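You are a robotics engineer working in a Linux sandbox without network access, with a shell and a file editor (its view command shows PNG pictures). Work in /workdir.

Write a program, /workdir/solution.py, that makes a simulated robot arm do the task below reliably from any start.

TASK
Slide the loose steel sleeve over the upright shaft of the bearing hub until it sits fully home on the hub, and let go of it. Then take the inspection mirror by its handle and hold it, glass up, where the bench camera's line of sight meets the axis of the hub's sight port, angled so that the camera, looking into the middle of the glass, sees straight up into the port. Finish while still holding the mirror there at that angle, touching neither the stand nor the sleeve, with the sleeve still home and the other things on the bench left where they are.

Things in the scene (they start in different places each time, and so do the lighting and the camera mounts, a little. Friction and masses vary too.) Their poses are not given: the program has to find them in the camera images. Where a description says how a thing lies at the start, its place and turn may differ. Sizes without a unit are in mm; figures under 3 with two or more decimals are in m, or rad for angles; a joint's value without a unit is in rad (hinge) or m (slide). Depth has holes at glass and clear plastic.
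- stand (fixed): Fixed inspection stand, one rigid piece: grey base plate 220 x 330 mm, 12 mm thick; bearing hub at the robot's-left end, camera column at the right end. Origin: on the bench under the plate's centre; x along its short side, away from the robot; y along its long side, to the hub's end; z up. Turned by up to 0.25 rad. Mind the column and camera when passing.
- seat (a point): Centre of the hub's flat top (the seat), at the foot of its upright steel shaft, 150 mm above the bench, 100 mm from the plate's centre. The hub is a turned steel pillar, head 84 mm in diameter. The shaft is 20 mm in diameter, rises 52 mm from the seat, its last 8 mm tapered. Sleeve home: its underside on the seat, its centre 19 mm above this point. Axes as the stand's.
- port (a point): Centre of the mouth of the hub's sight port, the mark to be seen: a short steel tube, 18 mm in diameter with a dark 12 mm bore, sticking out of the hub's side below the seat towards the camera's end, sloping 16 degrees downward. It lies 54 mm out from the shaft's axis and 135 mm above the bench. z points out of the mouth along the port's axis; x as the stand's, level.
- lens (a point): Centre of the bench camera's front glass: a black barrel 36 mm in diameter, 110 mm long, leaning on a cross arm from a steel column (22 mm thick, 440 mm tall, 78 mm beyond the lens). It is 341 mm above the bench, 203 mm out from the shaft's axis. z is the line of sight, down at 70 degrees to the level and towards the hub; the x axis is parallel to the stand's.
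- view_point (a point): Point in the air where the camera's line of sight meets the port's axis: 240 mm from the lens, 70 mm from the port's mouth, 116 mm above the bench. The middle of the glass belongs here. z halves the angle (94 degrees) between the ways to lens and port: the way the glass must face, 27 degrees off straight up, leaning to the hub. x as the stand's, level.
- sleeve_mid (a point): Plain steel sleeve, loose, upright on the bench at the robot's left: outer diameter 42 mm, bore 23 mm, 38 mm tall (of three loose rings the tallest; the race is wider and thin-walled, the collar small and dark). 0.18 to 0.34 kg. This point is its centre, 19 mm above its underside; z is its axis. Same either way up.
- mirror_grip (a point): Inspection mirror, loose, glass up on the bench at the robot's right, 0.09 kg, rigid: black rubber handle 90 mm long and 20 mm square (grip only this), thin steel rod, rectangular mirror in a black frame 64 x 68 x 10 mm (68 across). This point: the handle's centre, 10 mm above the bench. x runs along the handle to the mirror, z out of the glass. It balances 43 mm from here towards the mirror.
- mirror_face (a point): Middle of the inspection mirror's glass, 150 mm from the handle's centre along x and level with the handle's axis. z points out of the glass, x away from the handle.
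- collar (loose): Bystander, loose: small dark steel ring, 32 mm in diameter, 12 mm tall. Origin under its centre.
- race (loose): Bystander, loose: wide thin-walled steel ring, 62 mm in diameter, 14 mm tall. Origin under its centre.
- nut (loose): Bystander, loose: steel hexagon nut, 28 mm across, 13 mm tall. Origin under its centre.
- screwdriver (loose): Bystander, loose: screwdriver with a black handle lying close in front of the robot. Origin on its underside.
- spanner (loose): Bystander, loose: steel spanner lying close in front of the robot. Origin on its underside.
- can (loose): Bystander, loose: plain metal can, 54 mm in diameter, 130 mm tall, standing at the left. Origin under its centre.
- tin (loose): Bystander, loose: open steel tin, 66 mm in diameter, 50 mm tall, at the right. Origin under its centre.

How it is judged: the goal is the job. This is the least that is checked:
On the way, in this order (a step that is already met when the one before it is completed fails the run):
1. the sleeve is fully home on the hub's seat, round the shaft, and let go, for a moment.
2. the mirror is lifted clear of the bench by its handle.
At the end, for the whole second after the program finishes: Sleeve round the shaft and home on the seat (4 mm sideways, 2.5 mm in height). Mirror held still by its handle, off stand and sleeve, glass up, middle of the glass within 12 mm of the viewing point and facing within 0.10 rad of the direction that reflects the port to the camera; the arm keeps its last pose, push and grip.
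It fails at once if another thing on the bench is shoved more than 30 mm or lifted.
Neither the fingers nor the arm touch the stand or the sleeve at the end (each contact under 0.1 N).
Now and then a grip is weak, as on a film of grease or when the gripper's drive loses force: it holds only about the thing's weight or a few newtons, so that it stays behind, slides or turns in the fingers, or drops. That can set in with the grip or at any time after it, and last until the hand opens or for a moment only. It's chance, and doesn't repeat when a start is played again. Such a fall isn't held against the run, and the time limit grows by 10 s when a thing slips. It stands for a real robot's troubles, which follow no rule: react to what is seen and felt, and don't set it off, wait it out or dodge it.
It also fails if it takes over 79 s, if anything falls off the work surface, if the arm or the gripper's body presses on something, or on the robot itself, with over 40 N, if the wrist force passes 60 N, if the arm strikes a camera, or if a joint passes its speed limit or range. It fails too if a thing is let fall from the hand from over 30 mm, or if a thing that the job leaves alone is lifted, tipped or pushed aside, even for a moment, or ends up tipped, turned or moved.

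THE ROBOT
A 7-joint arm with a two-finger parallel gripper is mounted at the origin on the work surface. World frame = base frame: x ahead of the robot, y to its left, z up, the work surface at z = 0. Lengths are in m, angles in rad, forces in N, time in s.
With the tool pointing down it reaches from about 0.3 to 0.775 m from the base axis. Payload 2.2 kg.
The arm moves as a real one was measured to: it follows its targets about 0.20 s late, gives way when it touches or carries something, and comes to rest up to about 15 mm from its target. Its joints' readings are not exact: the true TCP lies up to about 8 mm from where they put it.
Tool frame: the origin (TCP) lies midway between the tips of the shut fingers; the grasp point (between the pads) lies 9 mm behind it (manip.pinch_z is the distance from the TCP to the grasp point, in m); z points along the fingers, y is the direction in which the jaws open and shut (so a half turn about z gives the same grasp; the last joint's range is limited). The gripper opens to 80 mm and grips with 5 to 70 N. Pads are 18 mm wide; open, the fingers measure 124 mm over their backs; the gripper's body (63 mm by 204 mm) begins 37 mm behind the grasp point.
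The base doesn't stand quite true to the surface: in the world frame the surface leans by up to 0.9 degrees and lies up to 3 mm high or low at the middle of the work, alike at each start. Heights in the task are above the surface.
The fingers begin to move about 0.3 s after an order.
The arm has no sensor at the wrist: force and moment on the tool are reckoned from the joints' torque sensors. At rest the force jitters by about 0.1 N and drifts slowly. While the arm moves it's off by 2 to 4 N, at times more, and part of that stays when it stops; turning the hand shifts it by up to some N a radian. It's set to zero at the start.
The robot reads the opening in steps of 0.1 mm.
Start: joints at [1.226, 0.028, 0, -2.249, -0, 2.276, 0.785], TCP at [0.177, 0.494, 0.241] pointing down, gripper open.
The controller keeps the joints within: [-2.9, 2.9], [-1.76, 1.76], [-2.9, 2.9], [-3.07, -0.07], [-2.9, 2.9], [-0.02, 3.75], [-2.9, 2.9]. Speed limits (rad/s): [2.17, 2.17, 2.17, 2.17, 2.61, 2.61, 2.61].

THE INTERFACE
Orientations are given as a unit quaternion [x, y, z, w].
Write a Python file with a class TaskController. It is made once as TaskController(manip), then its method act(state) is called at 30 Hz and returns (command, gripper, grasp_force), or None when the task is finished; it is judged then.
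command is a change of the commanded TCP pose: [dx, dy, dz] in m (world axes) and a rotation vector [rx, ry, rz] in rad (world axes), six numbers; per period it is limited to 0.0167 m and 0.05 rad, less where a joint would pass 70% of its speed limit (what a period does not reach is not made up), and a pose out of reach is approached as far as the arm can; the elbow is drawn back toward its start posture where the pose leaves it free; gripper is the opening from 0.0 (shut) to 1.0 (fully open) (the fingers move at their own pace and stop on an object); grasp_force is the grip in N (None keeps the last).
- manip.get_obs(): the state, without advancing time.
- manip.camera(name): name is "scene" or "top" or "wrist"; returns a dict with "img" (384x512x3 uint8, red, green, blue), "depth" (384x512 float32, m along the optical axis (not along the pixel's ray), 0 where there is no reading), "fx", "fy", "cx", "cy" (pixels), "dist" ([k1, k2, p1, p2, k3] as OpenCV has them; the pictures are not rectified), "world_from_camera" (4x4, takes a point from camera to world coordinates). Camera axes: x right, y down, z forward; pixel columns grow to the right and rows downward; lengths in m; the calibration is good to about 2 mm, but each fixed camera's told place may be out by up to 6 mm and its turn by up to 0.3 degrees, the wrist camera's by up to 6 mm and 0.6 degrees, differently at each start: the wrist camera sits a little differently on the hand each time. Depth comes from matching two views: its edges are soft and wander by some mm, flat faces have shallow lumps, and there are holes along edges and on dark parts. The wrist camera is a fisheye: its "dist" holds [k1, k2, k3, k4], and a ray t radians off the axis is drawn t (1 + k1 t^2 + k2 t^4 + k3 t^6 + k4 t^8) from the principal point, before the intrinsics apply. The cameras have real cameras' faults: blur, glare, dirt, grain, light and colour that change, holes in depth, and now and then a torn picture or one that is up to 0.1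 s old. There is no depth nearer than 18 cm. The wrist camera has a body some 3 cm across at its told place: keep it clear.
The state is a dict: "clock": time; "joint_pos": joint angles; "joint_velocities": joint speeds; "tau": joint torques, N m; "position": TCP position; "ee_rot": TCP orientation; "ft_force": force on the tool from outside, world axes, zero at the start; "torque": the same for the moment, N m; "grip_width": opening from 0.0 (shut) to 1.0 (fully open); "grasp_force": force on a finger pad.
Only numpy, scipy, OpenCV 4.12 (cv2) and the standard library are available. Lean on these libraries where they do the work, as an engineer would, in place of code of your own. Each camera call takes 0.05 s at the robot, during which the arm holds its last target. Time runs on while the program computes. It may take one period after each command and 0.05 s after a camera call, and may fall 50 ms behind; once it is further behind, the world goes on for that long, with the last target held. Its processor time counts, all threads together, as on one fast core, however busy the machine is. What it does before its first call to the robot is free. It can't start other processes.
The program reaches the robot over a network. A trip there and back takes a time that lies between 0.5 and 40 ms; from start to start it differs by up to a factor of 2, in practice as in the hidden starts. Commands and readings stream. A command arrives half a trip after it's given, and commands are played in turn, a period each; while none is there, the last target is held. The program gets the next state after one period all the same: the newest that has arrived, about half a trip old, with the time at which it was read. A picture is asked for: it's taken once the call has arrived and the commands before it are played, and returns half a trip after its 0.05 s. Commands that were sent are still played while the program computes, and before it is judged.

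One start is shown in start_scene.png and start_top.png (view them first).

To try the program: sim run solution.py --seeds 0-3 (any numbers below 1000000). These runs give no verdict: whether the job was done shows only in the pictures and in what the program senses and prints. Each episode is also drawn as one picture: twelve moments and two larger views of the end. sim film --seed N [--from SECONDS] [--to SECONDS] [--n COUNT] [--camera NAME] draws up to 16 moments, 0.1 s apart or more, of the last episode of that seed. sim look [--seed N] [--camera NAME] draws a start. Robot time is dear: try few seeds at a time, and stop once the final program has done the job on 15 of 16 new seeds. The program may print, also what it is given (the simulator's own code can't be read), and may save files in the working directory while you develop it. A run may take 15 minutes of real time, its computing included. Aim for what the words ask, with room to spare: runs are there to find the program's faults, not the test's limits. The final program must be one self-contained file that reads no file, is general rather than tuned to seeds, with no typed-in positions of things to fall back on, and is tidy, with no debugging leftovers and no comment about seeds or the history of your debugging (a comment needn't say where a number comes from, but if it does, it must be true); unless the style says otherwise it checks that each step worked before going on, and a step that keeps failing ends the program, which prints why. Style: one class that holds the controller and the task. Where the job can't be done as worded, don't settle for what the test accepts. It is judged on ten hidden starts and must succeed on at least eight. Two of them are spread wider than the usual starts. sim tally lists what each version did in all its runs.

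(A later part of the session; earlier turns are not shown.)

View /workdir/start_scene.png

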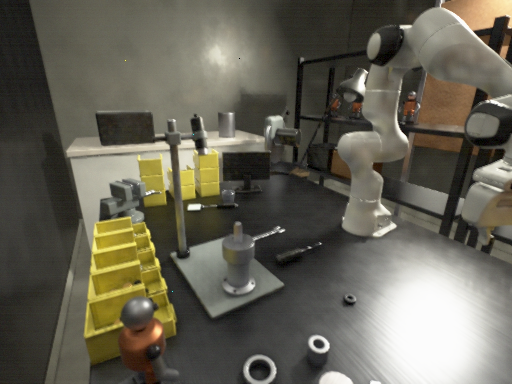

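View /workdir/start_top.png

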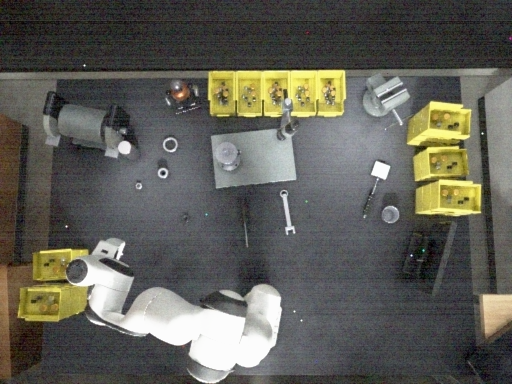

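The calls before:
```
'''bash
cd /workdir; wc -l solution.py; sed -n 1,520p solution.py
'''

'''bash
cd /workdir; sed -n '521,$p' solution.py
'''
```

```text
1123 solution.py
"""Fit a sleeve over a hub's shaft, then hold an inspection mirror at the hub's viewing point.

Things are found in the fixed cameras and measured in the wrist camera by fitting their edges.
The thing in the hand and the place it goes to are measured in that same camera, so most of the
camera's mounting error and of the arm's reading error cancels. Poses are 4x4 matrices, units SI.
"""
from collections import deque
from itertools import product

import cv2
import numpy as np
from scipy.spatial.transform import Rotation
from scipy.stats import norm, qmc

PERIOD = 1 / 30
LAG_TICKS = 7                   # periods by which the arm trails its target
SERVO_GAIN = 4.0                # 1/s, integral gain against friction and sag
MAX_TRIM = np.repeat((0.025, 0.08), 3)
LEVEL = np.array([1, 1, 0, 1, 1, 1])      # the axes to servo when the height is left alone
MAX_OPENING = 0.080
GRIP_FORCE = 60.0
TOUCH_FORCE = 8.0
TRIES = 6

# Stand, in its own frame.
PLATE = np.array([0.110, 0.165, 0.012])         # half length, half width, thickness
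SEAT = np.array([0.0, 0.100, 0.150])
SEAT_RADIUS, SHAFT_RADIUS, SHAFT_HEIGHT, TAPER = 0.042, 0.010, 0.052, 0.008
PORT_SLOPE, SIGHT_SLOPE = np.radians(16), np.radians(70)
VIEW_POINT = np.array([0.0, SEAT[1] - 0.054 - 0.070 * np.cos(PORT_SLOPE),
                       0.135 - 0.070 * np.sin(PORT_SLOPE)])
GLASS_TILT = (SIGHT_SLOPE - PORT_SLOPE) / 2
STAND_RODS = [((0, 0.100, 0.020), (0, 0.100, 0.125), 0.047),         # hub: from, to, radius
              ((0, 0.100, 0.150), (0, 0.100, 0.192), 0.012),         # shaft
              ((0, 0.054, 0.137), (0, 0.070, 0.140), 0.010),         # port
              ((0, -0.106, 0.350), (0, -0.139, 0.440), 0.022),       # camera
              ((0.078, -0.140, 0.020), (0.078, -0.140, 0.435), 0.016),   # column
              ((0, -0.130, 0.410), (0.130, -0.140, 0.410), 0.022)]   # cross arm

# Sleeve, about its centre.
SLEEVE_RADIUS, BORE_RADIUS, SLEEVE_HALF = 0.021, 0.0115, 0.019
CHAMFER = 0.0008
HOME = SEAT + (0, 0, SLEEVE_HALF)               # its centre when seated, in the stand's frame
SLEEVE_GRIP_HEIGHT = 0.006                      # of the grasp point above the centre
SLEEVE_BOXES = [((0, 0, 0), (0.021, 0.021, 0.019))]                  # centre, half sizes

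# Mirror, about the point of the handle's axis where it is gripped, close to where it balances.
GRIP_OFFSET = 0.032
HANDLE_ENDS = (-0.045 - GRIP_OFFSET, 0.045 - GRIP_OFFSET)
HANDLE_HALF = 0.010
GLASS_X, GLASS_HALF = 0.150 - GRIP_OFFSET, (0.029, 0.031)
ROD_STEPS = [(0.018, 0.042, 0.0037, 6), (0.050, 0.074, 0.0027, 6)]   # from, to, radius, samples
MIRROR_BOXES = [((0.005, 0, 0), (0.095, 0.010, 0.010)), ((GLASS_X, 0, -0.005), (0.032, 0.034, 0.005))]
TIN_HEIGHT = 0.050

# Arm: modified Denavit-Hartenberg rows (a, d, sine of the twist) and spheres (link, x, y, z, r).
DH = [(0, 0.333, 0), (0, 0, -1), (0, 0.316, 1), (0.0825, 0, 1), (-0.0825, 0.384, -1), (0, 0, 1),
      (0.088, 0, 1)]
TCP_OFFSET = 0.2192
JOINT_LOW = np.array([-2.9, -1.76, -2.9, -3.07, -2.9, -0.02, -2.9])
JOINT_HIGH = np.array([2.9, 1.76, 2.9, -0.07, 2.9, 3.75, 2.9])
JOINT_SPEED = np.array([2.17, 2.17, 2.17, 2.17, 2.61, 2.61, 2.61])
ARM_SPHERES = np.array([
    (2, 0, 0, -0.20, 0.065), (2, 0, 0, -0.09, 0.065), (2, 0.08, 0.05, 0, 0.06), (3, 0, 0, 0.05, 0.06),
    (3, -0.08, 0.08, 0, 0.06), (4, 0, 0, -0.22, 0.058), (4, 0, 0.05, -0.18, 0.045),
    (4, 0, 0.08, -0.13, 0.035), (4, 0, 0.09, -0.07, 0.035), (4, 0, 0.08, 0, 0.052),
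    (4, 0, 0.01, 0, 0.055), (5, 0.088, 0.035, 0, 0.048), (5, 0.088, -0.015, 0, 0.048),
    (6, 0, 0, 0.075, 0.047), (6, 0.042, 0.042, 0.083, 0.03)])
HAND_BOXES = [((0, 0, -0.080), (0.0315, 0.102, 0.034)), ((0.065, 0, -0.097), (0.028, 0.018, 0.020))]

# Outline of an open finger on the side that faces the wrist camera: x, and strokes from (y, z) to (y, z).
FINGER_FACE = 0.009
FINGER_STROKES = np.array([(49, -4.5, 49, -18), (54.3, -4.5, 54.3, -18), (41, -4, 54, -4),
                           (56, -19.5, 65.5, -33), (50, -20, 58, -32)]) / 1000

POSE_SAMPLES = norm.ppf(qmc.Sobol(6, seed=0).random(2048).clip(0.005, 0.995))
CELL = 0.004                                    # of the maps of the bench
MAP_ORIGIN, MAP_SHAPE = np.array([0.0, -0.75]), (210, 375)
MAP_PLACES = MAP_ORIGIN + CELL * np.moveaxis(np.indices(MAP_SHAPE), 0, -1)
IN_REACH = np.abs(np.linalg.norm(MAP_PLACES, axis=2) - 0.52) < 0.28


def pose(xyz=(0, 0, 0), rotvec=(0, 0, 0)):
    result = np.eye(4)
    result[:3, :3] = cv2.Rodrigues(np.array(rotvec, float))[0]
    result[:3, 3] = xyz
    return result


def apply(transform, points):
    return np.asarray(points) @ transform[:3, :3].T + transform[:3, 3]


def moved(start, change):
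    """The pose shifted, and turned about its own origin, by six numbers in world axes."""
    result = pose(start[:3, 3] + change[:3], change[3:])
    result[:3, :3] = result[:3, :3] @ start[:3, :3]
    return result


def difference(end, start):
    """The six numbers that move start to end."""
    turn = Rotation.from_matrix(end[:3, :3] @ start[:3, :3].T).as_rotvec()
    return np.r_[end[:3, 3] - start[:3, 3], turn]


def raised(start, height):
    return pose((0, 0, height)) @ start


def heading(of):
    return np.arctan2(of[1, 0], of[0, 0])


def map_cells(points):
    return tuple(np.round((points[..., :2] - MAP_ORIGIN) / CELL).astype(int).T)


def rod_spheres(start, end, radius):
    count = 2 + int(np.linalg.norm(np.subtract(end, start)) / radius)
    return np.c_[np.linspace(start, end, count), np.full(count, radius)]


def placed(transform, spheres):
    return np.c_[apply(transform, spheres[:, :3]), spheres[:, 3]]


def hidden(eye, points, spheres):
    """Which points have a sphere between them and the eye."""
    rays, centres = points - eye, spheres[:, :3] - eye
    length2 = (rays ** 2).sum(1)[:, None]
    dots = rays @ centres.T
    along = np.clip(dots / length2, 0, 1)
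    gap2 = (centres ** 2).sum(1) - 2 * along * dots + along ** 2 * length2
    return (gap2 < spheres[:, 3] ** 2).any(1)


def box_distance(points, centre, half):
    excess = np.abs(points - centre) - half
    return np.linalg.norm(np.maximum(excess, 0), axis=1) + np.minimum(excess.max(1), 0)


def line_edges(start, end, count, bright_left=0):
    """Edge samples, as rows: point, direction, 1 if the left side is the brighter (0: either)."""
    start, step = np.array(start, float), np.subtract(end, start)
    points = start + (np.arange(count)[:, None] + 0.5) / count * step
    return np.c_[points, np.tile(step / np.linalg.norm(step), (count, 1)), np.full(count, bright_left)]


def circle_edges(centre, radius, count, start=0.0, span=2 * np.pi):
    angle = start + (np.arange(count) + 0.5) / count * span
    cos, sin, zero = np.cos(angle), np.sin(angle), np.zeros(count)
    return np.c_[np.c_[cos, sin, zero] * radius + centre, -sin, cos, zero, zero]


def rectangle_edges(centre, half, count):
    corners = np.array([(1, -1, 0), (1, 1, 0), (-1, 1, 0), (-1, -1, 0)]) * (*half, 0) + centre
    return np.vstack([line_edges(corners[i - 1], corners[i], count, 1) for i in range(4)])


def flank_edges(eye, foot, radius, height, count):
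    """The sides of an upright cylinder and the near part of its foot, as the eye sees them."""
    offset = eye[:2] - foot[:2]
    if np.hypot(*offset) < 1.3 * radius:
        return np.empty((0, 7))
    facing, half = np.arctan2(offset[1], offset[0]), np.arccos(radius / np.hypot(*offset))
    feet = [foot + radius * np.array([np.cos(a), np.sin(a), 0]) for a in (facing - half, facing + half)]
    return np.vstack([line_edges(p, p + (0, 0, height), count) for p in feet]
                     + [circle_edges(foot, radius, 2 * count, facing - half, 2 * half)])


class TaskController:
    """The task is a generator that yields one command per period; a failed step raises RuntimeError."""

    DOWN = pose(rotvec=(np.pi, 0, 0))
    STAND_SPHERES = np.vstack([rod_spheres(*rod) for rod in STAND_RODS])
    HAND_SPHERES = rod_spheres((0, -0.08, -0.07), (0, 0.08, -0.07), 0.075)
    SLEEVE_SPHERES = rod_spheres((0, 0, -0.010), (0, 0, 0.010), 0.024)
    MIRROR_SPHERES = np.vstack([rod_spheres((HANDLE_ENDS[0], 0, 0), (GLASS_X, 0, 0), 0.013),
                                (GLASS_X, 0, 0, 0.046)])

    def __init__(self, manip):
        self.manip = manip
        self.state = self.tool = None       # latest reading, and the tool's pose in it
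        self.goal = self.sent = None        # where the tool should be, and the target given for that
        self.trim = np.zeros(6)
        self.past_targets = deque(maxlen=LAG_TICKS + 1)     # (goal, trim)
        self.past_tools = deque(maxlen=5)
        self.opening = MAX_OPENING
        self.held_width = None              # jaw opening on the thing in the hand
        self.held_boxes = []                # its (pose in the tool, centre, half sizes)
        self.pick_pose = None               # the tool's pose when it took that thing
        self.rest_poses = []                # tool poses in which it can be set down
        self.weak_ticks = 0
        self.put_back_range = 0.0           # from the pick pose, within which a weak grip is renewed
        self.mount = self.told_mount = None     # wrist camera in the tool
        self.stand = self.bench = None
        self.clutter = np.empty((0, 3))     # points on the other things
        self.ruled_out = np.zeros(MAP_SHAPE, bool)
        self.task = self._task()

    def act(self, state):
        self.state = state
        self.tool = pose(state["position"], Rotation.from_quat(state["ee_rot"]).as_rotvec())
        self.past_tools.append(self.tool)
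        if self.goal is None:
            self.goal = self.sent = self.tool
        command = next(self.task, None)
        return None if command is None else (command, self.opening / MAX_OPENING, GRIP_FORCE)

    def _say(self, text):
        print(f"{self.state['clock']:5.1f} s  {text}")

    # ------------------------------------------------------------------ the task

    def _task(self):
        for name, step in (("find the stand", self._find_stand), ("fit the sleeve", self._fit_sleeve),
                           ("aim the mirror", self._aim_mirror)):
            for attempt in range(TRIES):
                try:
                    if attempt:
                        yield from self._recover()
                    yield from step(attempt)
                    break
                except RuntimeError as fault:
                    self._say(f"failed to {name}: {fault}")
            else:
                self._say(f"giving up: could not {name} in {TRIES} tries")
                return
        self._say("done")

    def _recover(self):
        """Set down whatever is still in the hand, open it and withdraw upward."""
        if self.stand is None:
            yield from self._wait(0.3)
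            return
        if self.held_width:
            try:
                yield from self._set_down()
            except RuntimeError as fault:
                if self.held_width:
                    raise
                self._say(f"while setting it down, {fault}")
        yield from self._release(0.064)
        yield from self._move(raised(self.goal, np.clip(0.08 - self.tool[2, 3], 0.02, 0.08)))

    def _set_down(self):
        self.put_back_range = 0.0
        rest = self._best_pose([(tool, 0.05 * np.linalg.norm(difference(tool, self.tool)[:3]))
                                for tool in self.rest_poses], self.held_width, enough=0.004)
        away = difference(self.tool, rest)
        if np.hypot(*away[:2]) > 0.02:
            yield from self._travel(raised(rest, np.clip(away[2], 0.03, 0.07)))
        else:
            yield from self._move(raised(rest, np.clip(away[2], 0.0, 0.03)))
        yield from self._lower(raised(rest, -0.002))

    def _calibrate_wrist_camera(self):
        """Find where the camera sits on the hand from where it sees the open fingers."""
        view = self._look("wrist")
        self.told_mount = self.mount = np.linalg.inv(self.tool) @ view["world_from_camera"]
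        lens = self.mount[:3, 3]
        edges = np.vstack([line_edges((FINGER_FACE, side * y0, z0) - lens, (FINGER_FACE, side * y1, z1) - lens, 10)
                           for side in (-1, 1) for y0, z0, y1, z1 in FINGER_STROKES])
        seen, support = self._fit(view, lambda eye: edges, [self.tool @ pose(lens)], (3, 3, 3, 4, 4, 4))
        mount = pose(lens) @ np.linalg.inv(seen) @ view["world_from_camera"]
        if support > 0.5 and np.linalg.norm(mount[:3, 3] - lens) < 0.010:
            self.mount = mount
        self._say(f"wrist camera {(1000 * (self.mount[:3, 3] - lens)).round(1)} mm from its told place")

    def _find_stand(self, attempt):
        if self.mount is None:
            self._calibrate_wrist_camera()
        top = self._look("top")
        points = self._points(top)
        self.bench = self._bench_plane(points)
        self.bench[2] = -self.bench[:2] @ points[:, :2].mean(0)     # far depth has the slope, not the height
        edges = rectangle_edges((0, 0, 0), PLATE[:2], 60)
        for guess in self._match(top, edges, PLATE[2], np.arange(-0.5, 0.5, 0.025)):
            stand = guess @ pose((0, 0, -PLATE[2]))
            on_hub = np.linalg.norm(points - apply(stand, SEAT), axis=1) < SEAT_RADIUS
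            if on_hub.sum() > 80:
                self.stand = self._fit(top, self._stand_edges, [stand], (3, 3, 1, 3, 3, 12))[0]
                self._note_clutter([top, self._look("scene")])
                self._say(f"stand at {self.stand[:2, 3].round(3)}, turned {heading(self.stand):.2f}")
                yield from self._tick()
                return
        raise RuntimeError("no plate with a hub on it in the top picture")

    def _fit_sleeve(self, attempt):
        near_hub = np.linalg.norm((self.tool[:3, 3] - apply(self.stand, SEAT))[:2]) < 0.04
        if attempt and near_hub and (yield from self._sleeve_is_home()):
            return
        sleeve, upright = yield from self._find_sleeve(attempt)
        if not upright:
            yield from self._stand_sleeve_up(sleeve)
            sleeve, upright = yield from self._inspect_sleeve(sleeve[:3, 3])
            if not upright:
                raise RuntimeError("the sleeve still lies on its side")
        in_hand = yield from self._pick_sleeve(sleeve)
        yield from self._insert_sleeve(in_hand)
        yield from self._release(0.064)
        if not (yield from self._sleeve_is_home()):
            raise RuntimeError("the sleeve is not on the seat")

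    def _find_sleeve(self, attempt):
        if attempt and self.tool[2, 3] < 0.15:      # rise until the wrist camera has depth on the bench
            yield from self._travel(self._best_pose(
                [(raised(self.goal, height - self.goal[2, 3]), 0) for height in (0.17, 0.15, 0.13)], self.opening))
        if attempt:
            yield from self._rest()
        place = self._sleeve_in_depth([self._look("wrist", 1), self._look("scene", 1), self._look("top")], 0.5)
        if place is None:
            yield from self._park()
            place = self._sleeve_in_depth([self._look(name) for name in ("wrist", "scene", "top")], 0.25)
        if place is None:
            self.ruled_out[:] = 0
            raise RuntimeError("nothing of the sleeve's size in sight")
        sleeve, upright = yield from self._inspect_sleeve(place)
        if not attempt:
            self._rule_out(self.clutter[self.clutter[:, 2] > 0.028], 0.012)
        return sleeve, upright

    def _rule_out(self, points, radius):
        """Mark places where a lump is known not to be the sleeve."""
        marks = np.ones(MAP_SHAPE, np.uint8)
        marks[map_cells(points)] = 0
        self.ruled_out |= cv2.distanceTransform(marks, cv2.DIST_L2, 3) * CELL < radius

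    def _inspect_sleeve(self, place):
        """Look down on the place; return the sleeve's pose and whether it stands upright."""
        self._forget_clutter(np.r_[place, 0.045][None])
        grasp = self._best_pose(self._upright_grasps(place), 0.064)
        yield from self._travel(self._best_pose([(raised(grasp, h), 0) for h in (0.16, 0.14, 0.20)], 0.064))
        yield from self._rest()
        view = self._look("wrist")
        sleeve = self._sleeve_from_points(view, place)
        if sleeve is None:
            sleeve, support = self._fit(view, self._sleeve_edges, [pose(place)], (6, 6, 3, 15, 15, 0))
            if support < 0.65:
                self._rule_out(place[None], 0.03)
                raise RuntimeError("what was taken for the sleeve does not look like it")
        self._note_clutter([view], near=sleeve[:3, 3])
        self._forget_clutter(np.r_[sleeve[:3, 3], 0.034][None])
        upright = abs(sleeve[2, 2]) > 0.7
        self._say(f"sleeve at {sleeve[:3, 3].round(3)}, {'upright' if upright else 'on its side'}")
        return sleeve, upright

    def _sleeve_from_points(self, view, near):
        """The sleeve's pose from the depth of its top: a ring if it stands, a ridge if it lies; or None."""
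        place = self._sleeve_in_depth([view], 0.3, near)
        if place is None:
            return None
        level = self._level(place, self._bench_plane(self._points(view), 0.004))
        points = apply(np.linalg.inv(level), self._points(view))
        points = points[(np.hypot(points[:, 0], points[:, 1]) < 0.032) & (points[:, 2] < 0.06)]
        if (points[:, 2] > 0.031).sum() < 40:
            return None
        top = np.percentile(points[points[:, 2] > 0.031, 2], 85)
        cap = points[points[:, 2] > top - 0.007, :2].astype(np.float32)
        centre, radius = cv2.minEnclosingCircle(cap)
        if not 0.017 < radius < 0.029:
            return None
        if (np.linalg.norm(cap - centre, axis=1) < 0.007).mean() < 0.05:
            return level @ pose((*centre, top - SLEEVE_HALF))
        ridge = points[points[:, 2] > top - 0.003, :2]
        axis = np.linalg.eigh(np.cov(ridge.T))[1][:, 1]
        return level @ pose((*centre, top - SLEEVE_RADIUS), np.pi / 2 * np.array([-axis[1], axis[0], 0]))

    def _upright_grasps(self, centre):
        """Poses, each with its cost, in which the hand can take an upright sleeve from above."""
        bearing = np.arctan2(centre[1], centre[0])
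        easiest = (bearing + heading(self.stand)) / 2
        tip = centre + (0, 0, SLEEVE_GRIP_HEIGHT - self.manip.pinch_z)
        return [(pose(tip, (0, 0, yaw)) @ self.DOWN, 0.004 * abs(yaw - easiest))
                for yaw in easiest + np.radians(np.arange(-90, 106, 15))]

    def _stand_sleeve_up(self, sleeve):
        """Take a lying sleeve with the hand leaning one way and set it down leaning the other."""
        centre, reach = sleeve[:3, 3], pose((0, 0, self.manip.pinch_z))
        axis = np.arctan2(sleeve[1, 2], sleeve[0, 2])
        options = []
        for yaw, leans in product((axis, axis + np.pi), ((-0.8, 0.6), (0.6, -0.8), (-0.9, 0.3),
                                                         (0.3, -0.9), (-0.9, 0.1), (0.1, -0.9))):
            take, leave = (pose(centre, (0, 0, yaw)) @ pose(rotvec=(0, lean, 0)) @ self.DOWN @ reach
                           for lean in leans)
            room = min(self._route_room([self.goal, raised(take, 0.07), take, leave], 0.070))
            options.append((min(room, 0.012) + 0.01 * abs(leans[0] - leans[1]), take, leave))
        _, take, leave = max(options, key=lambda option: option[0])
        self.opening = 0.070
        yield from self._travel(raised(take, 0.07))
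        yield from self._rest()
        yield from self._grasp(take, 2 * SLEEVE_RADIUS, 0.0)
        yield from self._move(raised(self.goal, 0.035))
        yield from self._move(raised(leave, 0.035))
        yield from self._lower(raised(leave, -0.004))
        yield from self._release(0.076)
        yield from self._move(raised(self.goal, 0.08))

    def _pick_sleeve(self, sleeve):
        """Grip the upright sleeve and return its pose in the tool."""
        self.opening = 0.068
        grasp = self._best_pose(self._upright_grasps(sleeve[:3, 3]), self.opening)
        yield from self._travel(raised(grasp, 0.055))
        yield from self._rest()
        closer, support = self._fit(self._look("wrist"), self._sleeve_edges, [sleeve], (2, 2, 1, 10, 10, 0))
        if support > 0.62 and np.linalg.norm(difference(closer, sleeve)[:3]) < 0.005:
            grasp, sleeve = pose(closer[:3, 3] - sleeve[:3, 3]) @ grasp, closer
        yield from self._grasp(grasp, 2 * SLEEVE_RADIUS, 0.10)
        return self._take_on(sleeve, SLEEVE_BOXES)

    def _take_on(self, thing, boxes):
        """Count the gripped thing as part of the hand; return its pose there, centred by the jaws."""
        local = np.linalg.inv(self.pick_pose) @ thing
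        in_hand = pose(local[:3, 3] * (1, 0, 1), (0, np.arctan(local[0, 2] / local[2, 2]), 0)) @ self.DOWN
        self.held_boxes = [(in_hand, *box) for box in boxes]
        return in_hand

    def _over_shaft(self, in_hand, height):
        """The tool's pose that holds the sleeve on the shaft's axis, that high above home."""
        centre = apply(self.stand, HOME + (0, 0, height))
        tool = self.stand @ self.DOWN
        axis = (tool @ in_hand)[:3, 2]
        tool = pose(rotvec=np.cross(axis, self.stand[:3, 2])) @ tool
        return pose(centre - (tool @ in_hand)[:3, 3]) @ tool

    def _insert_sleeve(self, in_hand):
        """Line the sleeve up just over the shaft's tip and lower it; if it catches, rise and aim again."""
        yield from self._travel(self._over_shaft(in_hand, SHAFT_HEIGHT + 0.035))
        self.held_boxes, self.put_back_range = [], 0.0
        spread = (2, 3, 2, 10, 25, 0)
        for nudge in (0, 0, -0.003, 0.003):     # along the camera's view, where it measures worst
            yield from self._rest()
            view = self._look("wrist")
            in_hand = self._sleeve_in_hand(view, in_hand, spread)
            self._measure_stand(view, placed(view["tool"] @ in_hand, self.SLEEVE_SPHERES))
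            aim = pose(nudge * self.stand[:3, 0])
            yield from self._move(aim @ self._over_shaft(in_hand, SHAFT_HEIGHT + 0.027), 0.05, servo=LEVEL)
            yield from self._move(aim @ self._over_shaft(in_hand, SHAFT_HEIGHT + 0.011), 0.025, servo=LEVEL)
            yield from self._settle(0.001, 1.5, LEVEL)
            home = aim @ self._over_shaft(in_hand, 0)
            yield from self._lower(raised(home, -0.008), aim_above=home[2, 3] + SHAFT_HEIGHT)
            yield from self._rest(touching=True)
            view = self._look("wrist")
            spread = (1.5, 1.5, 2, 10, 25, 0)
            in_hand = self._sleeve_in_hand(view, in_hand, spread)
            error = apply(np.linalg.inv(self.stand) @ view["tool"], in_hand[:3, 3]) - HOME
            self._say(f"sleeve lowered to {(1000 * error).round(1)} mm from home")
            if error[2] < 0.015 and np.hypot(*error[:2]) < 0.008:
                return
            yield from self._move(raised(self.goal, SHAFT_HEIGHT + 0.035 - error[2]), 0.12)
        self.held_boxes = [(in_hand, *box) for box in SLEEVE_BOXES]
        raise RuntimeError("the sleeve does not go over the shaft")

    def _sleeve_in_hand(self, view, in_hand, spread):
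        expected = view["tool"] @ in_hand
        sleeve, support = self._fit(view, self._sleeve_edges, [expected], spread)
        if support < 0.6:
            slipped = [expected @ pose((0, 0, z), (0, pitch, 0))
                       for z, pitch in product((-0.014, -0.007, 0, 0.007), (-0.25, 0, 0.25))]
            other, other_support = self._fit(view, self._sleeve_edges, slipped, (3, 3, 3, 10, 80, 0))
            if other_support > max(support + 0.15, 0.5):
                self._say("the sleeve has moved in the fingers")
                sleeve = other
            elif support < 0.3:
                return in_hand
        return np.linalg.inv(view["tool"]) @ sleeve

    def _measure_stand(self, view, blockers):
        stand, support = self._fit(view, self._stand_edges, [self.stand], (9, 8, 5, 16, 16, 18), blockers)
        if support < 0.4:
            raise RuntimeError("the stand does not show in the wrist camera")
        self.stand = stand

    def _sleeve_is_home(self):
        """Rise until the wrist camera has depth on the hub, and measure the height round the shaft."""
        above = self.stand @ pose(SEAT + (0, 0, 0.155)) @ self.DOWN
        yield from self._move(raised(self.goal, max(above[2, 3] - self.goal[2, 3], 0)))
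        yield from self._travel(above)
        yield from self._rest()
        view = self._look("wrist")
        self._measure_stand(view, placed(self.stand @ pose(HOME), self.SLEEVE_SPHERES))
        points = apply(np.linalg.inv(self.stand), self._points(view)) - SEAT
        radius = np.hypot(points[:, 0], points[:, 1])
        ring = points[(np.abs(radius - 0.0165) < 0.003) & (points[:, 2] > -0.02), 2]
        seat = points[(np.abs(radius - 0.033) < 0.005) & (np.abs(points[:, 2]) < 0.015), 2]
        if min(len(ring), len(seat)) > 10:
            height = np.median(ring) - np.median(seat)
            self._say(f"the ring round the shaft stands {1000 * height:.1f} mm above the seat")
            return 0.028 < height < 2 * SLEEVE_HALF + 0.003
        support = self._fit(view, self._sleeve_edges, [self.stand @ pose(HOME)], (1, 1, 1, 10, 10, 0))[1]
        self._say(f"no depth on the hub; {support:.0%} of a seated sleeve's edges show")
        return support > 0.58

    def _aim_mirror(self, attempt):
        mirror = yield from self._find_mirror(attempt)
        in_hand = yield from self._pick_mirror(mirror)
        glass = pose(VIEW_POINT, (-GLASS_TILT, 0, 0))
        to_grip = pose((-GLASS_X, 0, 0))
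        staging = pose((-0.020, -0.015, 0.030)) @ glass
        yield from self._travel(self.stand @ staging @ to_grip @ np.linalg.inv(in_hand))
        good_looks = 0
        for _ in range(8):
            yield from self._rest()
            view = self._look("wrist")
            in_hand = self._mirror_in_hand(view, in_hand)
            self._measure_stand(view, placed(view["tool"] @ in_hand, self.MIRROR_SPHERES))
            target = self.stand @ glass @ to_grip
            error = difference(view["tool"] @ in_hand @ np.linalg.inv(to_grip), self.stand @ glass)
            offset, angle = np.linalg.norm(error[:3]), np.linalg.norm(error[3:])
            self._say(f"glass {1000 * offset:.1f} mm and {angle:.3f} rad from the viewing pose")
            if offset < 0.004 and angle < 0.03:
                good_looks += 1
                if good_looks == 2:
                    return
                yield from self._wait(0.5)
            else:
                good_looks = 0
                yield from self._move(target @ np.linalg.inv(in_hand), 0.06, servo=1)
                yield from self._settle(0.0015, 2.0)
```

```text
        if offset > 0.007 or angle > 0.05:
            raise RuntimeError("the mirror does not settle at the viewing point")

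    def _find_mirror(self, attempt):
        if attempt:
            yield from self._rest()
            below = self._level(self.tool[:3, 3], self.bench) @ pose((0, 0, HANDLE_HALF), (0, 0, heading(self.tool)))
            mirror, support = self._fit(self._look("wrist"), self._mirror_edges, [below], (10, 8, 4, 10, 20, 60))
            if support > 0.65:
                self._forget_clutter(placed(mirror, self.MIRROR_SPHERES + (0, 0, 0, 0.018)))
                return mirror
            yield from self._park()
        top = self._look("top")
        guesses = self._match(top, self._mirror_edges(None), HANDLE_HALF, np.arange(-np.pi, np.pi, 0.09))
        mirror, support = self._fit(top, self._mirror_edges, guesses[:3], (2, 2, 1, 5, 5, 30))
        if support < 0.4:
            raise RuntimeError("no mirror, glass up, in the top picture")
        self._note_clutter([top, self._look("scene")])
        self._forget_clutter(placed(mirror, self.MIRROR_SPHERES + (0, 0, 0, 0.018)))
        self._say(f"mirror at {mirror[:2, 3].round(3)}, turned {heading(mirror):.2f}")
        return mirror

    def _park(self):
        """Swing the arm out to the side it is on, out of the fixed cameras' way."""
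        side = 1 if self.tool[1, 3] > self.stand[1, 3] + 0.05 else -1
        yield from self._travel(pose(rotvec=(0, 0, 1.1 * side)) @ pose((0.36, 0, 0.25)) @ self.DOWN)
        yield from self._rest()

    def _handle_grasp(self, mirror):
        """The grasp of the handle with most room: rolled or higher if the tin is under the hand."""
        options = [(mirror @ pose((along, 0, 0.003 + lift), (roll, 0, 0)) @ self.DOWN
                    @ pose((0, 0, self.manip.pinch_z)), 0.03 * abs(roll) + 1.2 * lift + 0.2 * abs(along))
                   for roll, (along, lift) in product((0, -0.07, 0.07, -0.14, 0.14),
                                                      ((0, 0), (0, 0.003), (-0.015, 0), (-0.030, 0)))]
        return self._best_pose(options, self.opening, enough=0.012)

    def _pick_mirror(self, mirror):
        """Grip the mirror's handle, lift it and return its pose in the tool."""
        self.opening = 0.050
        above = mirror @ self.DOWN
        yield from self._travel(self._best_pose(
            [(raised(above, h) @ pose((-back, aside, 0)), 0.05 * (0.075 - h + back) + 0.1 * abs(aside))
             for h, back, aside in product((0.075, 0.055, 0.04), (0, 0.02), (0, -0.03, 0.03))], self.opening))
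        yield from self._rest()
        view = self._look("wrist")
        guesses = [mirror @ pose((GLASS_X, 0, 0), (0, 0, turn)) @ pose((-GLASS_X, 0, 0)) for turn in (0, -0.1, 0.1)]
        seen, support = self._fit(view, self._mirror_edges, guesses, (9, 9, 4, 15, 25, 35))
        if support < 0.5:
            raise RuntimeError("the mirror does not show in the wrist camera")
        self.clutter = self.clutter + (apply(seen, (GLASS_X, 0, 0)) - apply(mirror, (GLASS_X, 0, 0))) * (1, 1, 0)
        mirror = seen
        grasp = self._handle_grasp(mirror)
        yield from self._move(raised(grasp, 0.035), 0.12, servo=1)
        yield from self._grasp(grasp, 2 * HANDLE_HALF, np.inf)
        in_hand = self._take_on(mirror, MIRROR_BOXES)
        self.rest_poses += [self.stand @ pose((x - GLASS_X, y, PLATE[2] + HANDLE_HALF)) @ np.linalg.inv(in_hand)
                            for x, y in ((0.025, -0.050), (0.025, -0.030), (0.025, -0.070))]
        yield from self._move(raised(self.goal, 0.04))
        yield from self._rest()
        return self._mirror_in_hand(self._look("wrist"), in_hand, (2, 3, 2, 15, 15, 15))

    def _mirror_in_hand(self, view, in_hand, spread=(1, 1, 1, 5, 15, 5)):
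        expected = view["tool"] @ in_hand
        mirror, support = self._fit(view, self._mirror_edges, [expected], spread)
        change = np.linalg.inv(expected) @ mirror
        if support < 0.5 or abs(change[2, 0]) > 0.06 or abs(change[2, 3]) > 0.006:
            raise RuntimeError("the mirror has moved in the fingers")
        return np.linalg.inv(view["tool"]) @ mirror

    # ------------------------------------------------------------------ moving

    def _tick(self, servo=0):
        """One period. Along the axes set in servo, the arm's error is integrated into the trim."""
        self.past_targets.append((self.goal, self.trim))
        felt_goal, felt_trim = self.past_targets[0]
        error = difference(felt_goal, self.tool) - (self.trim - felt_trim)     # Smith predictor
        self.trim = np.clip(self.trim + SERVO_GAIN * PERIOD * servo * error, -MAX_TRIM, MAX_TRIM)
        command = difference(moved(self.goal, self.trim), self.sent)
        command /= max(1, np.linalg.norm(command[:3]) / 0.016, np.linalg.norm(command[3:]) / 0.048)
        self.sent = moved(self.sent, command)
        yield command
        if self.held_width:
            self._watch_grip()

    def _watch_grip(self):
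        if self.state["grip_width"] * MAX_OPENING < self.held_width - 0.007:
            self.held_width, self.held_boxes = None, []
            raise RuntimeError("it slipped out of the fingers")
        self.weak_ticks = self.weak_ticks + 1 if self.state["grasp_force"] < 0.7 * GRIP_FORCE else 0
        carried = np.linalg.norm(self.tool[:3, 3] - self.pick_pose[:3, 3])
        if self.weak_ticks > 4 and carried < self.put_back_range:
            raise RuntimeError("the grip has gone weak")

    def _wait(self, seconds):
        for _ in range(round(seconds / PERIOD)):
            yield from self._tick()

    def _is_still(self):
        change = difference(self.tool, self.past_tools[0])
        return np.linalg.norm(change[:3]) < 0.0007 and np.linalg.norm(change[3:]) < 0.004

    def _rest(self, touching=False):
        """Wait until the arm stands still enough for a picture.

        If it stands far from its target with nothing in the way, the robot has cut some commands
        short: the target is then taken to be where the arm is, and the rest is made up.
        """
        for _ in range(2):
            for tick in range(45):
                if tick > LAG_TICKS and self._is_still():
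                    break
                yield from self._tick()
            missing = difference(self.sent, self.tool)
            if touching or np.linalg.norm(missing[:3]) < 0.020 and np.linalg.norm(missing[3:]) < 0.06:
                return
            goal, self.goal, self.sent, self.trim = self.goal, self.tool, self.tool, np.zeros(6)
            yield from self._move(goal, 0.08)

    def _move(self, end, speed=0.22, servo=0):
        """Move the goal in a straight line. Without servo the trim fades, as friction changes sides."""
        start, change = self.goal, difference(end, self.goal)
        distance = np.linalg.norm(change[:3])
        seconds = max(distance / speed, np.sqrt(distance / 0.25), np.linalg.norm(change[3:]) / 0.75,
                      self._joint_time(end))
        axes = np.ones(6)
        axes[:3] -= (change[:3] / max(distance, 0.01)) ** 2     # lag along the way is no error
        for u in np.linspace(0, 1, int(seconds / PERIOD) + 2)[1:]:
            self.goal = moved(start, u * u * (3 - 2 * u) * change)
            if not np.any(servo):
                self.trim = 0.9 * self.trim
            yield from self._tick(servo * axes)

    def _settle(self, tolerance, seconds, axes=np.ones(6)):
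        """Servo until the tool is at its goal along those axes, or the time is up."""
        for _ in range(round(seconds / PERIOD)):
            error = difference(self.goal, self.tool) * axes
            slow = np.linalg.norm(difference(self.tool, self.past_tools[0])[:3]) < 0.002
            if slow and np.linalg.norm(error[:3]) < tolerance and np.linalg.norm(error[3:]) < 0.015:
                return
            yield from self._tick(axes if slow else LEVEL)

    def _lower(self, end, aim_above=np.inf):
        """Go down to the end pose or until something pushes back; servo sideways above aim_above."""
        start, change = self.goal, difference(end, self.goal)
        unloaded = self.state["ft_force"][2]
        ticks = 1 + int(np.linalg.norm(change[:3]) / 0.04 / PERIOD)
        for tick in range(1, ticks + LAG_TICKS + 2):
            self.goal = moved(start, min(tick / ticks, 1) * change)
            yield from self._tick(LEVEL * (self.tool[2, 3] > aim_above))
            if self.state["ft_force"][2] - unloaded > TOUCH_FORCE:
                self.goal = raised(self.goal, max(self.tool[2, 3] - 0.008 - self.goal[2, 3], 0))
                return

    def _grasp(self, grasp, width, put_back_range):
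        yield from self._move(raised(grasp, 0.003), 0.08, servo=1)
        self.goal = grasp
        yield from self._settle(0.002, 1.0)
        self.opening = 0.0
        for _ in range(50):
            yield from self._tick()
            if self.state["grasp_force"] > 0.6 * GRIP_FORCE:
                break
        yield from self._wait(0.1)
        self.pick_pose = self.tool
        found = self.state["grip_width"] * MAX_OPENING
        if abs(found - width) > 0.005:
            raise RuntimeError(f"the fingers closed to {1000 * found:.0f} mm, not {1000 * width:.0f} mm")
        self.held_width, self.weak_ticks, self.put_back_range = found, 0, put_back_range
        self.rest_poses = [self.pick_pose]

    def _release(self, opening):
        """Take the load off the hand and open it."""
        self.held_width, self.held_boxes = None, []
        self.opening = opening
        self.goal, self.trim = self.tool, np.zeros(6)
        for _ in range(45):
            yield from self._tick()
            if self.state["grip_width"] * MAX_OPENING > opening - 0.006:
                return

    # ------------------------------------------------------------------ keeping clear

    @staticmethod
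    def _links(joints):
        frames, frame = [], np.eye(4)
        for (a, d, twist), angle in zip(DH, joints):
            c, s, flat = np.cos(angle), np.sin(angle), 1 - abs(twist)
            frame = frame @ np.array([[c, -s, 0, a], [s * flat, c * flat, -twist, -twist * d],
                                      [s * twist, c * twist, flat, flat * d], [0, 0, 0, 1]])
            frames.append(frame)
        return np.array(frames)

    def _joints_for(self, tool, joints):
        """The joint angles that the arm is likely to reach the pose with, or None."""
        joints = np.multiply(joints, (1, 1, 0.85, 1, 1, 1, 1))     # the elbow is drawn back
        for _ in range(15):
            links = self._links(joints)
            tip = links[6] @ pose((0, 0, TCP_OFFSET), (0, 0, -np.pi / 4))
            error = difference(tool, tip)
            if np.abs(error).max() < 0.002:
                inside = np.all((joints > JOINT_LOW + 0.04) & (joints < JOINT_HIGH - 0.04))
                return joints if inside else None
            axes = links[:, :3, 2]
            jacobian = np.c_[np.cross(axes, tip[:3, 3] - links[:, :3, 3]), axes].T
            step = jacobian.T @ np.linalg.solve(jacobian @ jacobian.T + 1e-4 * np.eye(6), error)
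            joints = joints + step / max(1, np.abs(step).max() / 0.6)
        return None

    def _arm_spheres(self, joints):
        links = self._links(joints)[ARM_SPHERES[:, 0].astype(int)]
        centres = np.einsum("nij,nj->ni", links[:, :3, :3], ARM_SPHERES[:, 1:4]) + links[:, :3, 3]
        return np.c_[centres, ARM_SPHERES[:, 4]]

    def _room(self, tool, joints, opening):
        """The least distance from the arm, the hand and its load to the stand and the clutter."""
        if joints is None:
            return -1.0
        near = self.clutter[np.abs(self.clutter - tool[:3, 3]).max(1) < 0.24]
        things = np.vstack([placed(self.stand, self.STAND_SPHERES), np.c_[near, np.zeros(len(near))]])
        arm = self._arm_spheres(joints)
        tall = things[things[:, 2] > 0.08]
        room = (np.linalg.norm(arm[:, None, :3] - tall[:, :3], axis=2) - arm[:, 3:] - tall[:, 3]).min()
        local = apply(np.linalg.inv(tool), things[:, :3])
        fingers = [((0, 0, -0.010), (0.010, opening / 2 + 0.012, 0.010)),
                   ((0, 0, -0.033), (0.011, opening / 2 + 0.022, 0.013))]
        for centre, half in HAND_BOXES + fingers:
            room = min(room, (box_distance(local, centre, half) - things[:, 3]).min())
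        for in_hand, centre, half in self.held_boxes:
            distance = box_distance(apply(np.linalg.inv(in_hand), local), centre, half)
            room = min(room, (distance - things[:, 3]).min())
        return room

    def _best_pose(self, options, opening, enough=0.025):
        """Of the (pose, cost) options, the one with the best balance of room and cost."""
        best, best_worth = None, -np.inf
        for tool, cost in sorted(options, key=lambda option: option[1]):
            if enough - cost <= best_worth:
                break
            joints = self._joints_for(tool, self._posture(tool))
            worth = min(self._room(tool, joints, opening), enough) - cost
            if worth > best_worth:
                best, best_worth = tool, worth
        if best_worth < -0.5:
            raise RuntimeError("it lies out of the arm's reach")
        return best

    @staticmethod
    def _posture(tool):
        """Joint angles from which to search for those of a pose with the hand pointing down."""
        bearing = np.arctan2(tool[1, 3], tool[0, 3])
        twist = (bearing - heading(tool) + np.pi / 4 + np.pi) % (2 * np.pi) - np.pi
        return np.array([bearing, 0.2, 0, -2.2, 0, 2.4, twist])

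    def _along(self, start, end, joints):
        """Poses along a straight move, each with its joint angles (None if it is out of reach)."""
        change = difference(end, start)
        count = 1 + int(np.linalg.norm(change[:3]) / 0.04 + np.linalg.norm(change[3:]) / 0.3)
        for u in np.linspace(0, 1, count + 1):
            tool = moved(start, u * change)
            joints = None if joints is None else self._joints_for(tool, joints)
            yield tool, joints

    def _joint_time(self, end):
        """The time that a move to the end pose needs for the joints to stay well under their limits."""
        path = [joints for _, joints in self._along(self.goal, end, self.state["joint_pos"]) if joints is not None]
        if len(path) < 2:
            return 0.0
        return (len(path) - 1) * np.max(np.abs(np.diff(path, axis=0)) / JOINT_SPEED) / 0.36

    def _route_room(self, route, opening):
        """The least room on each leg of the route."""
        joints, rooms = self.state["joint_pos"], []
        for start, end in zip(route, route[1:]):
            path = list(self._along(start, end, joints))[1:]
            rooms.append(min(self._room(tool, angles, self.held_width or opening) for tool, angles in path))
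            joints = path[-1][1]
        return np.array(rooms)

    def _routes(self, start, end):
        """Ways from start to end, simplest first: over the top, or round the robot's side of the stand."""
< truncated lines 281-358 >
..._RGB2GRAY) for shot in shots]
        depths = [shot["depth"] for shot in shots]
        grey, view["depth"] = (x[0] if frames == 1 else
                               np.maximum(np.minimum(x[0], x[1]), np.minimum(np.maximum(x[0], x[1]), x[2]))
                               for x in (greys, depths))
        grey = cv2.GaussianBlur(grey.astype(np.float32), (0, 0), 0.8)
        view["gradient"] = cv2.merge([cv2.Sobel(grey, cv2.CV_32F, *d, scale=1 / 8) for d in ((1, 0), (0, 1))])
        view["noise"] = max(float(np.median(np.abs(view["gradient"][60:280:3, 130:380:3]))), 0.2)
        view["K"] = np.array([[view["fx"], 0, view["cx"]], [0, view["fy"], view["cy"]], [0, 0, 1]])
        if name == "wrist" and self.mount is not None:
            view["tool"] = view["world_from_camera"] @ np.linalg.inv(self.told_mount)
            view["world_from_camera"] = view["tool"] @ self.mount
        view["eye"] = view["world_from_camera"][:3, 3]
        return view

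    @staticmethod
    def _project(view, points):
        local = apply(np.linalg.inv(view["world_from_camera"]), points)
        local[:, 2] = np.maximum(local[:, 2], 1e-3)
        if view["name"] == "wrist":
            flat = local[:, None, :2] / local[:, None, 2:]
            return cv2.fisheye.distortPoints(flat, view["K"], view["dist"])[:, 0]
        return cv2.projectPoints(local, np.zeros(3), np.zeros(3), view["K"], view["dist"])[0][:, 0]

    @staticmethod
    def _points(view):
        """The view's depth readings over the bench, in the world."""
        if "points" not in view:
            step = 1 if view["name"] == "top" else 2
            depth, square = view["depth"], np.ones((3, 3))
            jump = cv2.dilate(depth, square) - cv2.erode(np.where(depth > 0, depth, 9), square)
            rows, columns = step * np.array(np.nonzero(((depth > 0) & (jump < 0.04))[::step, ::step]))
            if not len(rows):
                return np.empty((0, 3))
            pixels = np.c_[columns, rows].astype(np.float32)[:, None]
            undistort = cv2.fisheye.undistortPoints if view["name"] == "wrist" else cv2.undistortPoints
            flat = undistort(pixels, view["K"], view["dist"])[:, 0]
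            local = np.c_[flat, np.ones(len(flat))] * view["depth"][rows, columns, None]
            points = apply(view["world_from_camera"], local[np.abs(flat).max(1) < 4])
            cells = (points[:, :2] - MAP_ORIGIN) / CELL
            view["points"] = points[np.all((cells > 0) & (cells < np.subtract(MAP_SHAPE, 1)), axis=1)]
        return view["points"]

    def _bench_plane(self, points, tolerance=0.008):
        """(a, b, c) of the bench's surface z = a x + b y + c."""
        points = points[::5]
        if self.stand is not None:
            points = points[~self._over_plate(points, 0.01)]
        points = points[np.abs(points[:, 2]) < 0.04]
        if len(points) < 200:
            if self.bench is None:
                raise RuntimeError("the bench does not show in the depth picture")
            return self.bench
        terms = np.c_[points[:, :2], np.ones(len(points))]
        plane = np.array([0, 0, np.median(points[:, 2])])
        for band in (4 * tolerance, 2 * tolerance, tolerance, tolerance):
            flat = np.abs(terms @ plane - points[:, 2]) < band
            plane = np.linalg.lstsq(terms[flat], points[flat, 2], rcond=None)[0]
        return plane

    def _over_plate(self, points, margin=0.0):
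        return np.all(np.abs(apply(np.linalg.inv(self.stand), points)[:, :2]) < PLATE[:2] + margin, axis=1)

    def _level(self, place, plane):
        """A pose on the bench, or on the stand's plate, under the place."""
        height = plane @ (*place[:2], 1) + PLATE[2] * self._over_plate(np.array([[*place[:2], 0]]))[0]
        return pose((*place[:2], height), (plane[1], -plane[0], 0))

    def _height_map(self, view):
        """Heights above the bench or plate, without the robot and the stand; NaN where unseen."""
        if "heights" not in view:
            points = self._points(view)
            plane = self._bench_plane(points)
            heights = points[:, 2] - np.c_[points[:, :2], np.ones(len(points))] @ plane
            heights -= PLATE[2] * self._over_plate(points, 0.008)
            spheres = placed(self.stand, self.STAND_SPHERES + (0, 0, 0, 0.012))
            if view["name"] != "wrist":
                spheres = np.vstack([spheres, self._arm_spheres(self.state["joint_pos"]) + (0, 0, 0, 0.03),
                                     placed(self.tool, self.HAND_SPHERES)])
            keep = (heights < 0.22) & (np.hypot(points[:, 0], points[:, 1]) > 0.22)
            suspect = keep & (heights > 0.015)
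            keep[suspect] = ~hidden(view["eye"], points[suspect], spheres)
            view["heights"] = np.full(MAP_SHAPE, np.nan, np.float32)
            np.fmax.at(view["heights"], map_cells(points[keep]), heights[keep])
        return view["heights"]

    def _sleeve_in_depth(self, views, least_score, near=None):
        """The centre of the lone lump that best has the sleeve's width and height, or None."""
        radius = CELL * np.hypot(*np.mgrid[-12:13, -12:13])
        disc = (radius < SLEEVE_RADIUS).astype(np.float32)
        around = ((radius > 0.030) & (radius < 0.046)).astype(np.float32)
        total = np.zeros(MAP_SHAPE)
        for view in views:
            heights = self._height_map(view)
            seen = np.nan_to_num(heights)
            heights = np.where(np.isnan(heights), cv2.dilate(seen, np.ones((3, 3))), seen)
            lump = np.interp(heights, (0.018, 0.032, 0.047, 0.060), (0, 1, 1, -1)).astype(np.float32)
            total += (cv2.filter2D(lump, -1, disc / disc.sum())
                      - 2 * cv2.filter2D(np.abs(lump), -1, around / around.sum()))
        total[self.ruled_out | ~IN_REACH] = 0
        if near is not None:
            total[np.linalg.norm(MAP_PLACES - near[:2], axis=2) > 0.04] = 0
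        if total.max() < least_score:
            return None
        place = MAP_PLACES[np.unravel_index(total.argmax(), MAP_SHAPE)]
        return apply(self._level(place, self.bench), (0, 0, SLEEVE_HALF))

    def _match(self, view, edges, height, headings):
        """The poses, best first, at which a flat outline at that height matches the picture."""
        centre = np.r_[MAP_ORIGIN + CELL * np.divide(MAP_SHAPE, 2), 0]
        cells = np.array([(0, 0), (MAP_SHAPE[1], 0), MAP_SHAPE[::-1], (0, MAP_SHAPE[0])], np.float32)
        corners = np.c_[MAP_ORIGIN + CELL * cells[:, ::-1], np.ones(4)]
        corners[:, 2] = corners @ self.bench + height
        warp = cv2.getPerspectiveTransform(self._project(view, corners).astype(np.float32), cells)
        axes = np.diff(self._project(view, centre + [(0, 0, 0), (0.01, 0, 0), (0.01, 0.01, 0)]), axis=0)
        field = cv2.warpPerspective(view["gradient"], warp, MAP_SHAPE[::-1])
        field = field @ (axes / np.linalg.norm(axes, axis=1)[:, None]).T
        field = (field / (np.linalg.norm(field, axis=2)[..., None] + 4 * view["noise"])).astype(np.float32)
        size = int(np.linalg.norm(edges[:, :2], axis=1).max() / CELL) + 2
        field = cv2.copyMakeBorder(field, size, size, size, size, cv2.BORDER_CONSTANT)
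        found = []
        for angle in headings:
            turn = pose(rotvec=(0, 0, angle))[:2, :2]
            spots = np.round(edges[:, :2] @ turn.T / CELL).astype(int) + size
            template = np.zeros((2 * size + 1, 2 * size + 1, 2), np.float32)
            np.add.at(template, tuple(spots.T), (edges[:, [4, 3]] * (-1, 1) * edges[:, 6:]) @ turn.T)
            scores = cv2.matchTemplate(field, template, cv2.TM_CCORR) * IN_REACH
            cell = np.unravel_index(scores.argmax(), MAP_SHAPE)
            found.append((scores[cell], angle, MAP_PLACES[cell]))
        found.sort(key=lambda match: -match[0])
        return [pose((*place, self.bench @ (*place, 1) + height), (self.bench[1], -self.bench[0], 0))
                @ pose(rotvec=(0, 0, angle)) for _, angle, place in found]

    def _stand_edges(self, eye):
        plate = rectangle_edges((0, 0, PLATE[2]), PLATE[:2], 24)
        edges = [plate[~hidden(eye, plate[:, :3], self.STAND_SPHERES)]]
        if eye[2] > SEAT[2] + 0.08:
            rim = circle_edges(SEAT, SEAT_RADIUS, 64)
            shaft = self.STAND_SPHERES[self.STAND_SPHERES[:, 3] == STAND_RODS[1][2]]
            edges += [rim[~hidden(eye, rim[:, :3], shaft)],
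                      flank_edges(eye, SEAT, SHAFT_RADIUS, SHAFT_HEIGHT - TAPER, 6)]
        return np.vstack(edges)

    @staticmethod
    def _sleeve_edges(eye):
        face = np.array([0, 0, np.copysign(SLEEVE_HALF, eye[2])])
        end = face * (1 - CHAMFER / SLEEVE_HALF)
        flanks = flank_edges(eye, -end, SLEEVE_RADIUS, 2 * end[2], 9)
        if abs(eye[2]) < 2 * SLEEVE_HALF:       # seen from the side: the near part of the other end
            return np.vstack([flanks, flank_edges(eye, end, SLEEVE_RADIUS, -2 * end[2], 9)[18:]])
        return np.vstack([flanks, circle_edges(face, SLEEVE_RADIUS - CHAMFER, 40),
                          circle_edges(face, BORE_RADIUS + CHAMFER, 28)])

    @staticmethod
    def _mirror_edges(eye):
        edges = [rectangle_edges((GLASS_X, 0, 0), GLASS_HALF, 18)]
        for start, end, half, count in ROD_STEPS:
            edges += [line_edges((start, -half, 0), (end, -half, 0), count, 1),
                      line_edges((end, half, 0), (start, half, 0), count, 1)]
        (back, front), half = HANDLE_ENDS, HANDLE_HALF - 0.001
        return np.vstack(edges + [line_edges((back + 0.01, half, half), (front, half, half), 12, 1),
                                  line_edges((front, -half, half), (back + 0.01, -half, half), 12, 1)])

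    def _visible_edges(self, view, model, at, blockers):
        edges = model(apply(np.linalg.inv(at), view["eye"]))
        points = apply(at, edges[:, :3])
        pixels = self._project(view, points)
        keep = np.all((pixels > 4) & (pixels < np.subtract(view["depth"].shape[::-1], 5)), axis=1)
        if "tool" in view:
            keep &= np.linalg.norm(pixels - view["K"][:2, 2], axis=1) < 1.3 * view["fx"]
            ray = apply(np.linalg.inv(view["tool"]), points) - self.mount[:3, 3]
            keep &= ray[:, 0] > -1.25 * ray[:, 2]       # the hand's body hides what is further back
            gap = self.state["grip_width"] * MAX_OPENING / 2
            fingers = np.array([(0, side * (gap + y), z, 0.009) for side in (-1, 1)
                                for y, z in ((0.008, -0.004), (0.009, -0.016), (0.018, -0.028))])
            keep &= ~hidden(view["eye"], points, placed(view["tool"], fingers))
        if blockers is not None:
            keep &= ~hidden(view["eye"], points, blockers)
        return edges[keep]

    def _linearise(self, view, edges, at, spread):
        """The edges' pixels, their normals, and how the pixels move per spread of each pose number."""
        points, unit = edges[:, :3], np.eye(3)
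        steps = [0 * points, edges[:, 3:6], *(0 * points + unit[:, None]), *np.cross(unit[:, None], points)]
        pixels = self._project(view, apply(at, np.vstack([points + 1e-4 * step for step in steps])))
        pixels = pixels.reshape(8, -1, 2)
        along = pixels[1] - pixels[0]
        normals = along[:, ::-1] * (1, -1) / (np.linalg.norm(along, axis=1)[:, None] + 1e-12)
        return pixels[0], normals, (pixels[2:] - pixels[0]) / 1e-4 * spread[:, None, None]

    @staticmethod
    def _contrast(view, pixels, normals, sides):
        """The gradient across the edges at the pixels (any number by edges), in units of the noise."""
        gradient = cv2.remap(view["gradient"], pixels.astype(np.float32), None, cv2.INTER_LINEAR)
        across = (gradient[..., 0] * normals[:, 0] + gradient[..., 1] * normals[:, 1]) / view["noise"]
        return np.where(sides == 0, np.abs(across), np.maximum(across, 0))

    def _fit(self, view, model, guesses, spread, blockers=None):
        """Fit a model's edges to a view, near the best of the guessed poses.

        The spread is how far a guess may be off, in mm and mrad along the model's own axes.
        Returns the pose, and the share of the model's visible edges that the picture supports.
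        """
        spread = np.array(spread) / 1000
        samples = POSE_SAMPLES if len(guesses) < 4 else POSE_SAMPLES[:512]
        starts = []
        for guess in guesses:
            edges = self._visible_edges(view, model, guess, blockers)
            if len(edges) < 15:
                continue
            pixels, normals, motion = self._linearise(view, edges, guess, spread)
            contrast = self._contrast(view, pixels + np.tensordot(samples, motion, 1), normals, edges[:, 6])
            scores = (contrast / (contrast + 5)).mean(1) - 0.002 * (samples ** 2).sum(1)
            starts += [(scores[i], guess, samples[i]) for i in np.argsort(-scores)[:4 if len(guesses) == 1 else 2]]
        starts.sort(key=lambda start: -start[0])
        fits = [self._refine(view, model, guess, offset, spread, blockers) for _, guess, offset in starts[:4]]
        return max(fits, key=lambda fit: fit[0])[1:] if fits else (guesses[0], 0.0)

    def _refine(self, view, model, guess, offset, spread, blockers):
        """Pull the model's edges onto the nearest ones in the picture; return score, pose, support."""
        at = guess @ pose(*(offset * spread).reshape(2, 3))
        edges = self._visible_edges(view, model, at, blockers)
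        if len(edges) < 15:
            return -np.inf, at, 0.0
        for reach in (5, 4, 3, 2.5, 2, 2):
            pixels, normals, motion = self._linearise(view, edges, at, spread)
            shifts = np.arange(-reach, reach + 0.1, 0.25)
            probes = pixels + shifts[:, None, None] * normals
            along = 1.5 * normals[:, ::-1] * (1, -1)
            contrast = sum(self._contrast(view, probes + k * along, normals, edges[:, 6]) for k in (-1, 0, 1)) / 3
            contrast = cv2.GaussianBlur(contrast, (1, 9), 0)
            peaks = (contrast[1:-1] >= contrast[:-2]) & (contrast[1:-1] > contrast[2:])
            peaks = peaks * contrast[1:-1]
            best = (peaks * np.exp(-(shifts[1:-1, None] / reach) ** 2)).argmax(0)
            residual, strength = shifts[1:-1][best], peaks[best, np.arange(len(best))]
            jacobian = (motion * normals).sum(2).T
            step = np.zeros(6)
            for _ in range(3):
                weight = strength / (strength + 5) / (1 + ((residual - jacobian @ step) / (0.35 * reach)) ** 2)
                step = np.linalg.solve(jacobian.T * weight @ jacobian + np.eye(6),
                                       jacobian.T * weight @ residual - offset)
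            offset = offset + step
            at = guess @ pose(*(offset * spread).reshape(2, 3))
        close = np.abs(residual - jacobian @ step) < 1.2
        score = np.mean(close * strength / (strength + 5)) - 0.002 * offset @ offset
        return score, at, np.mean(close & (strength > 2))
```

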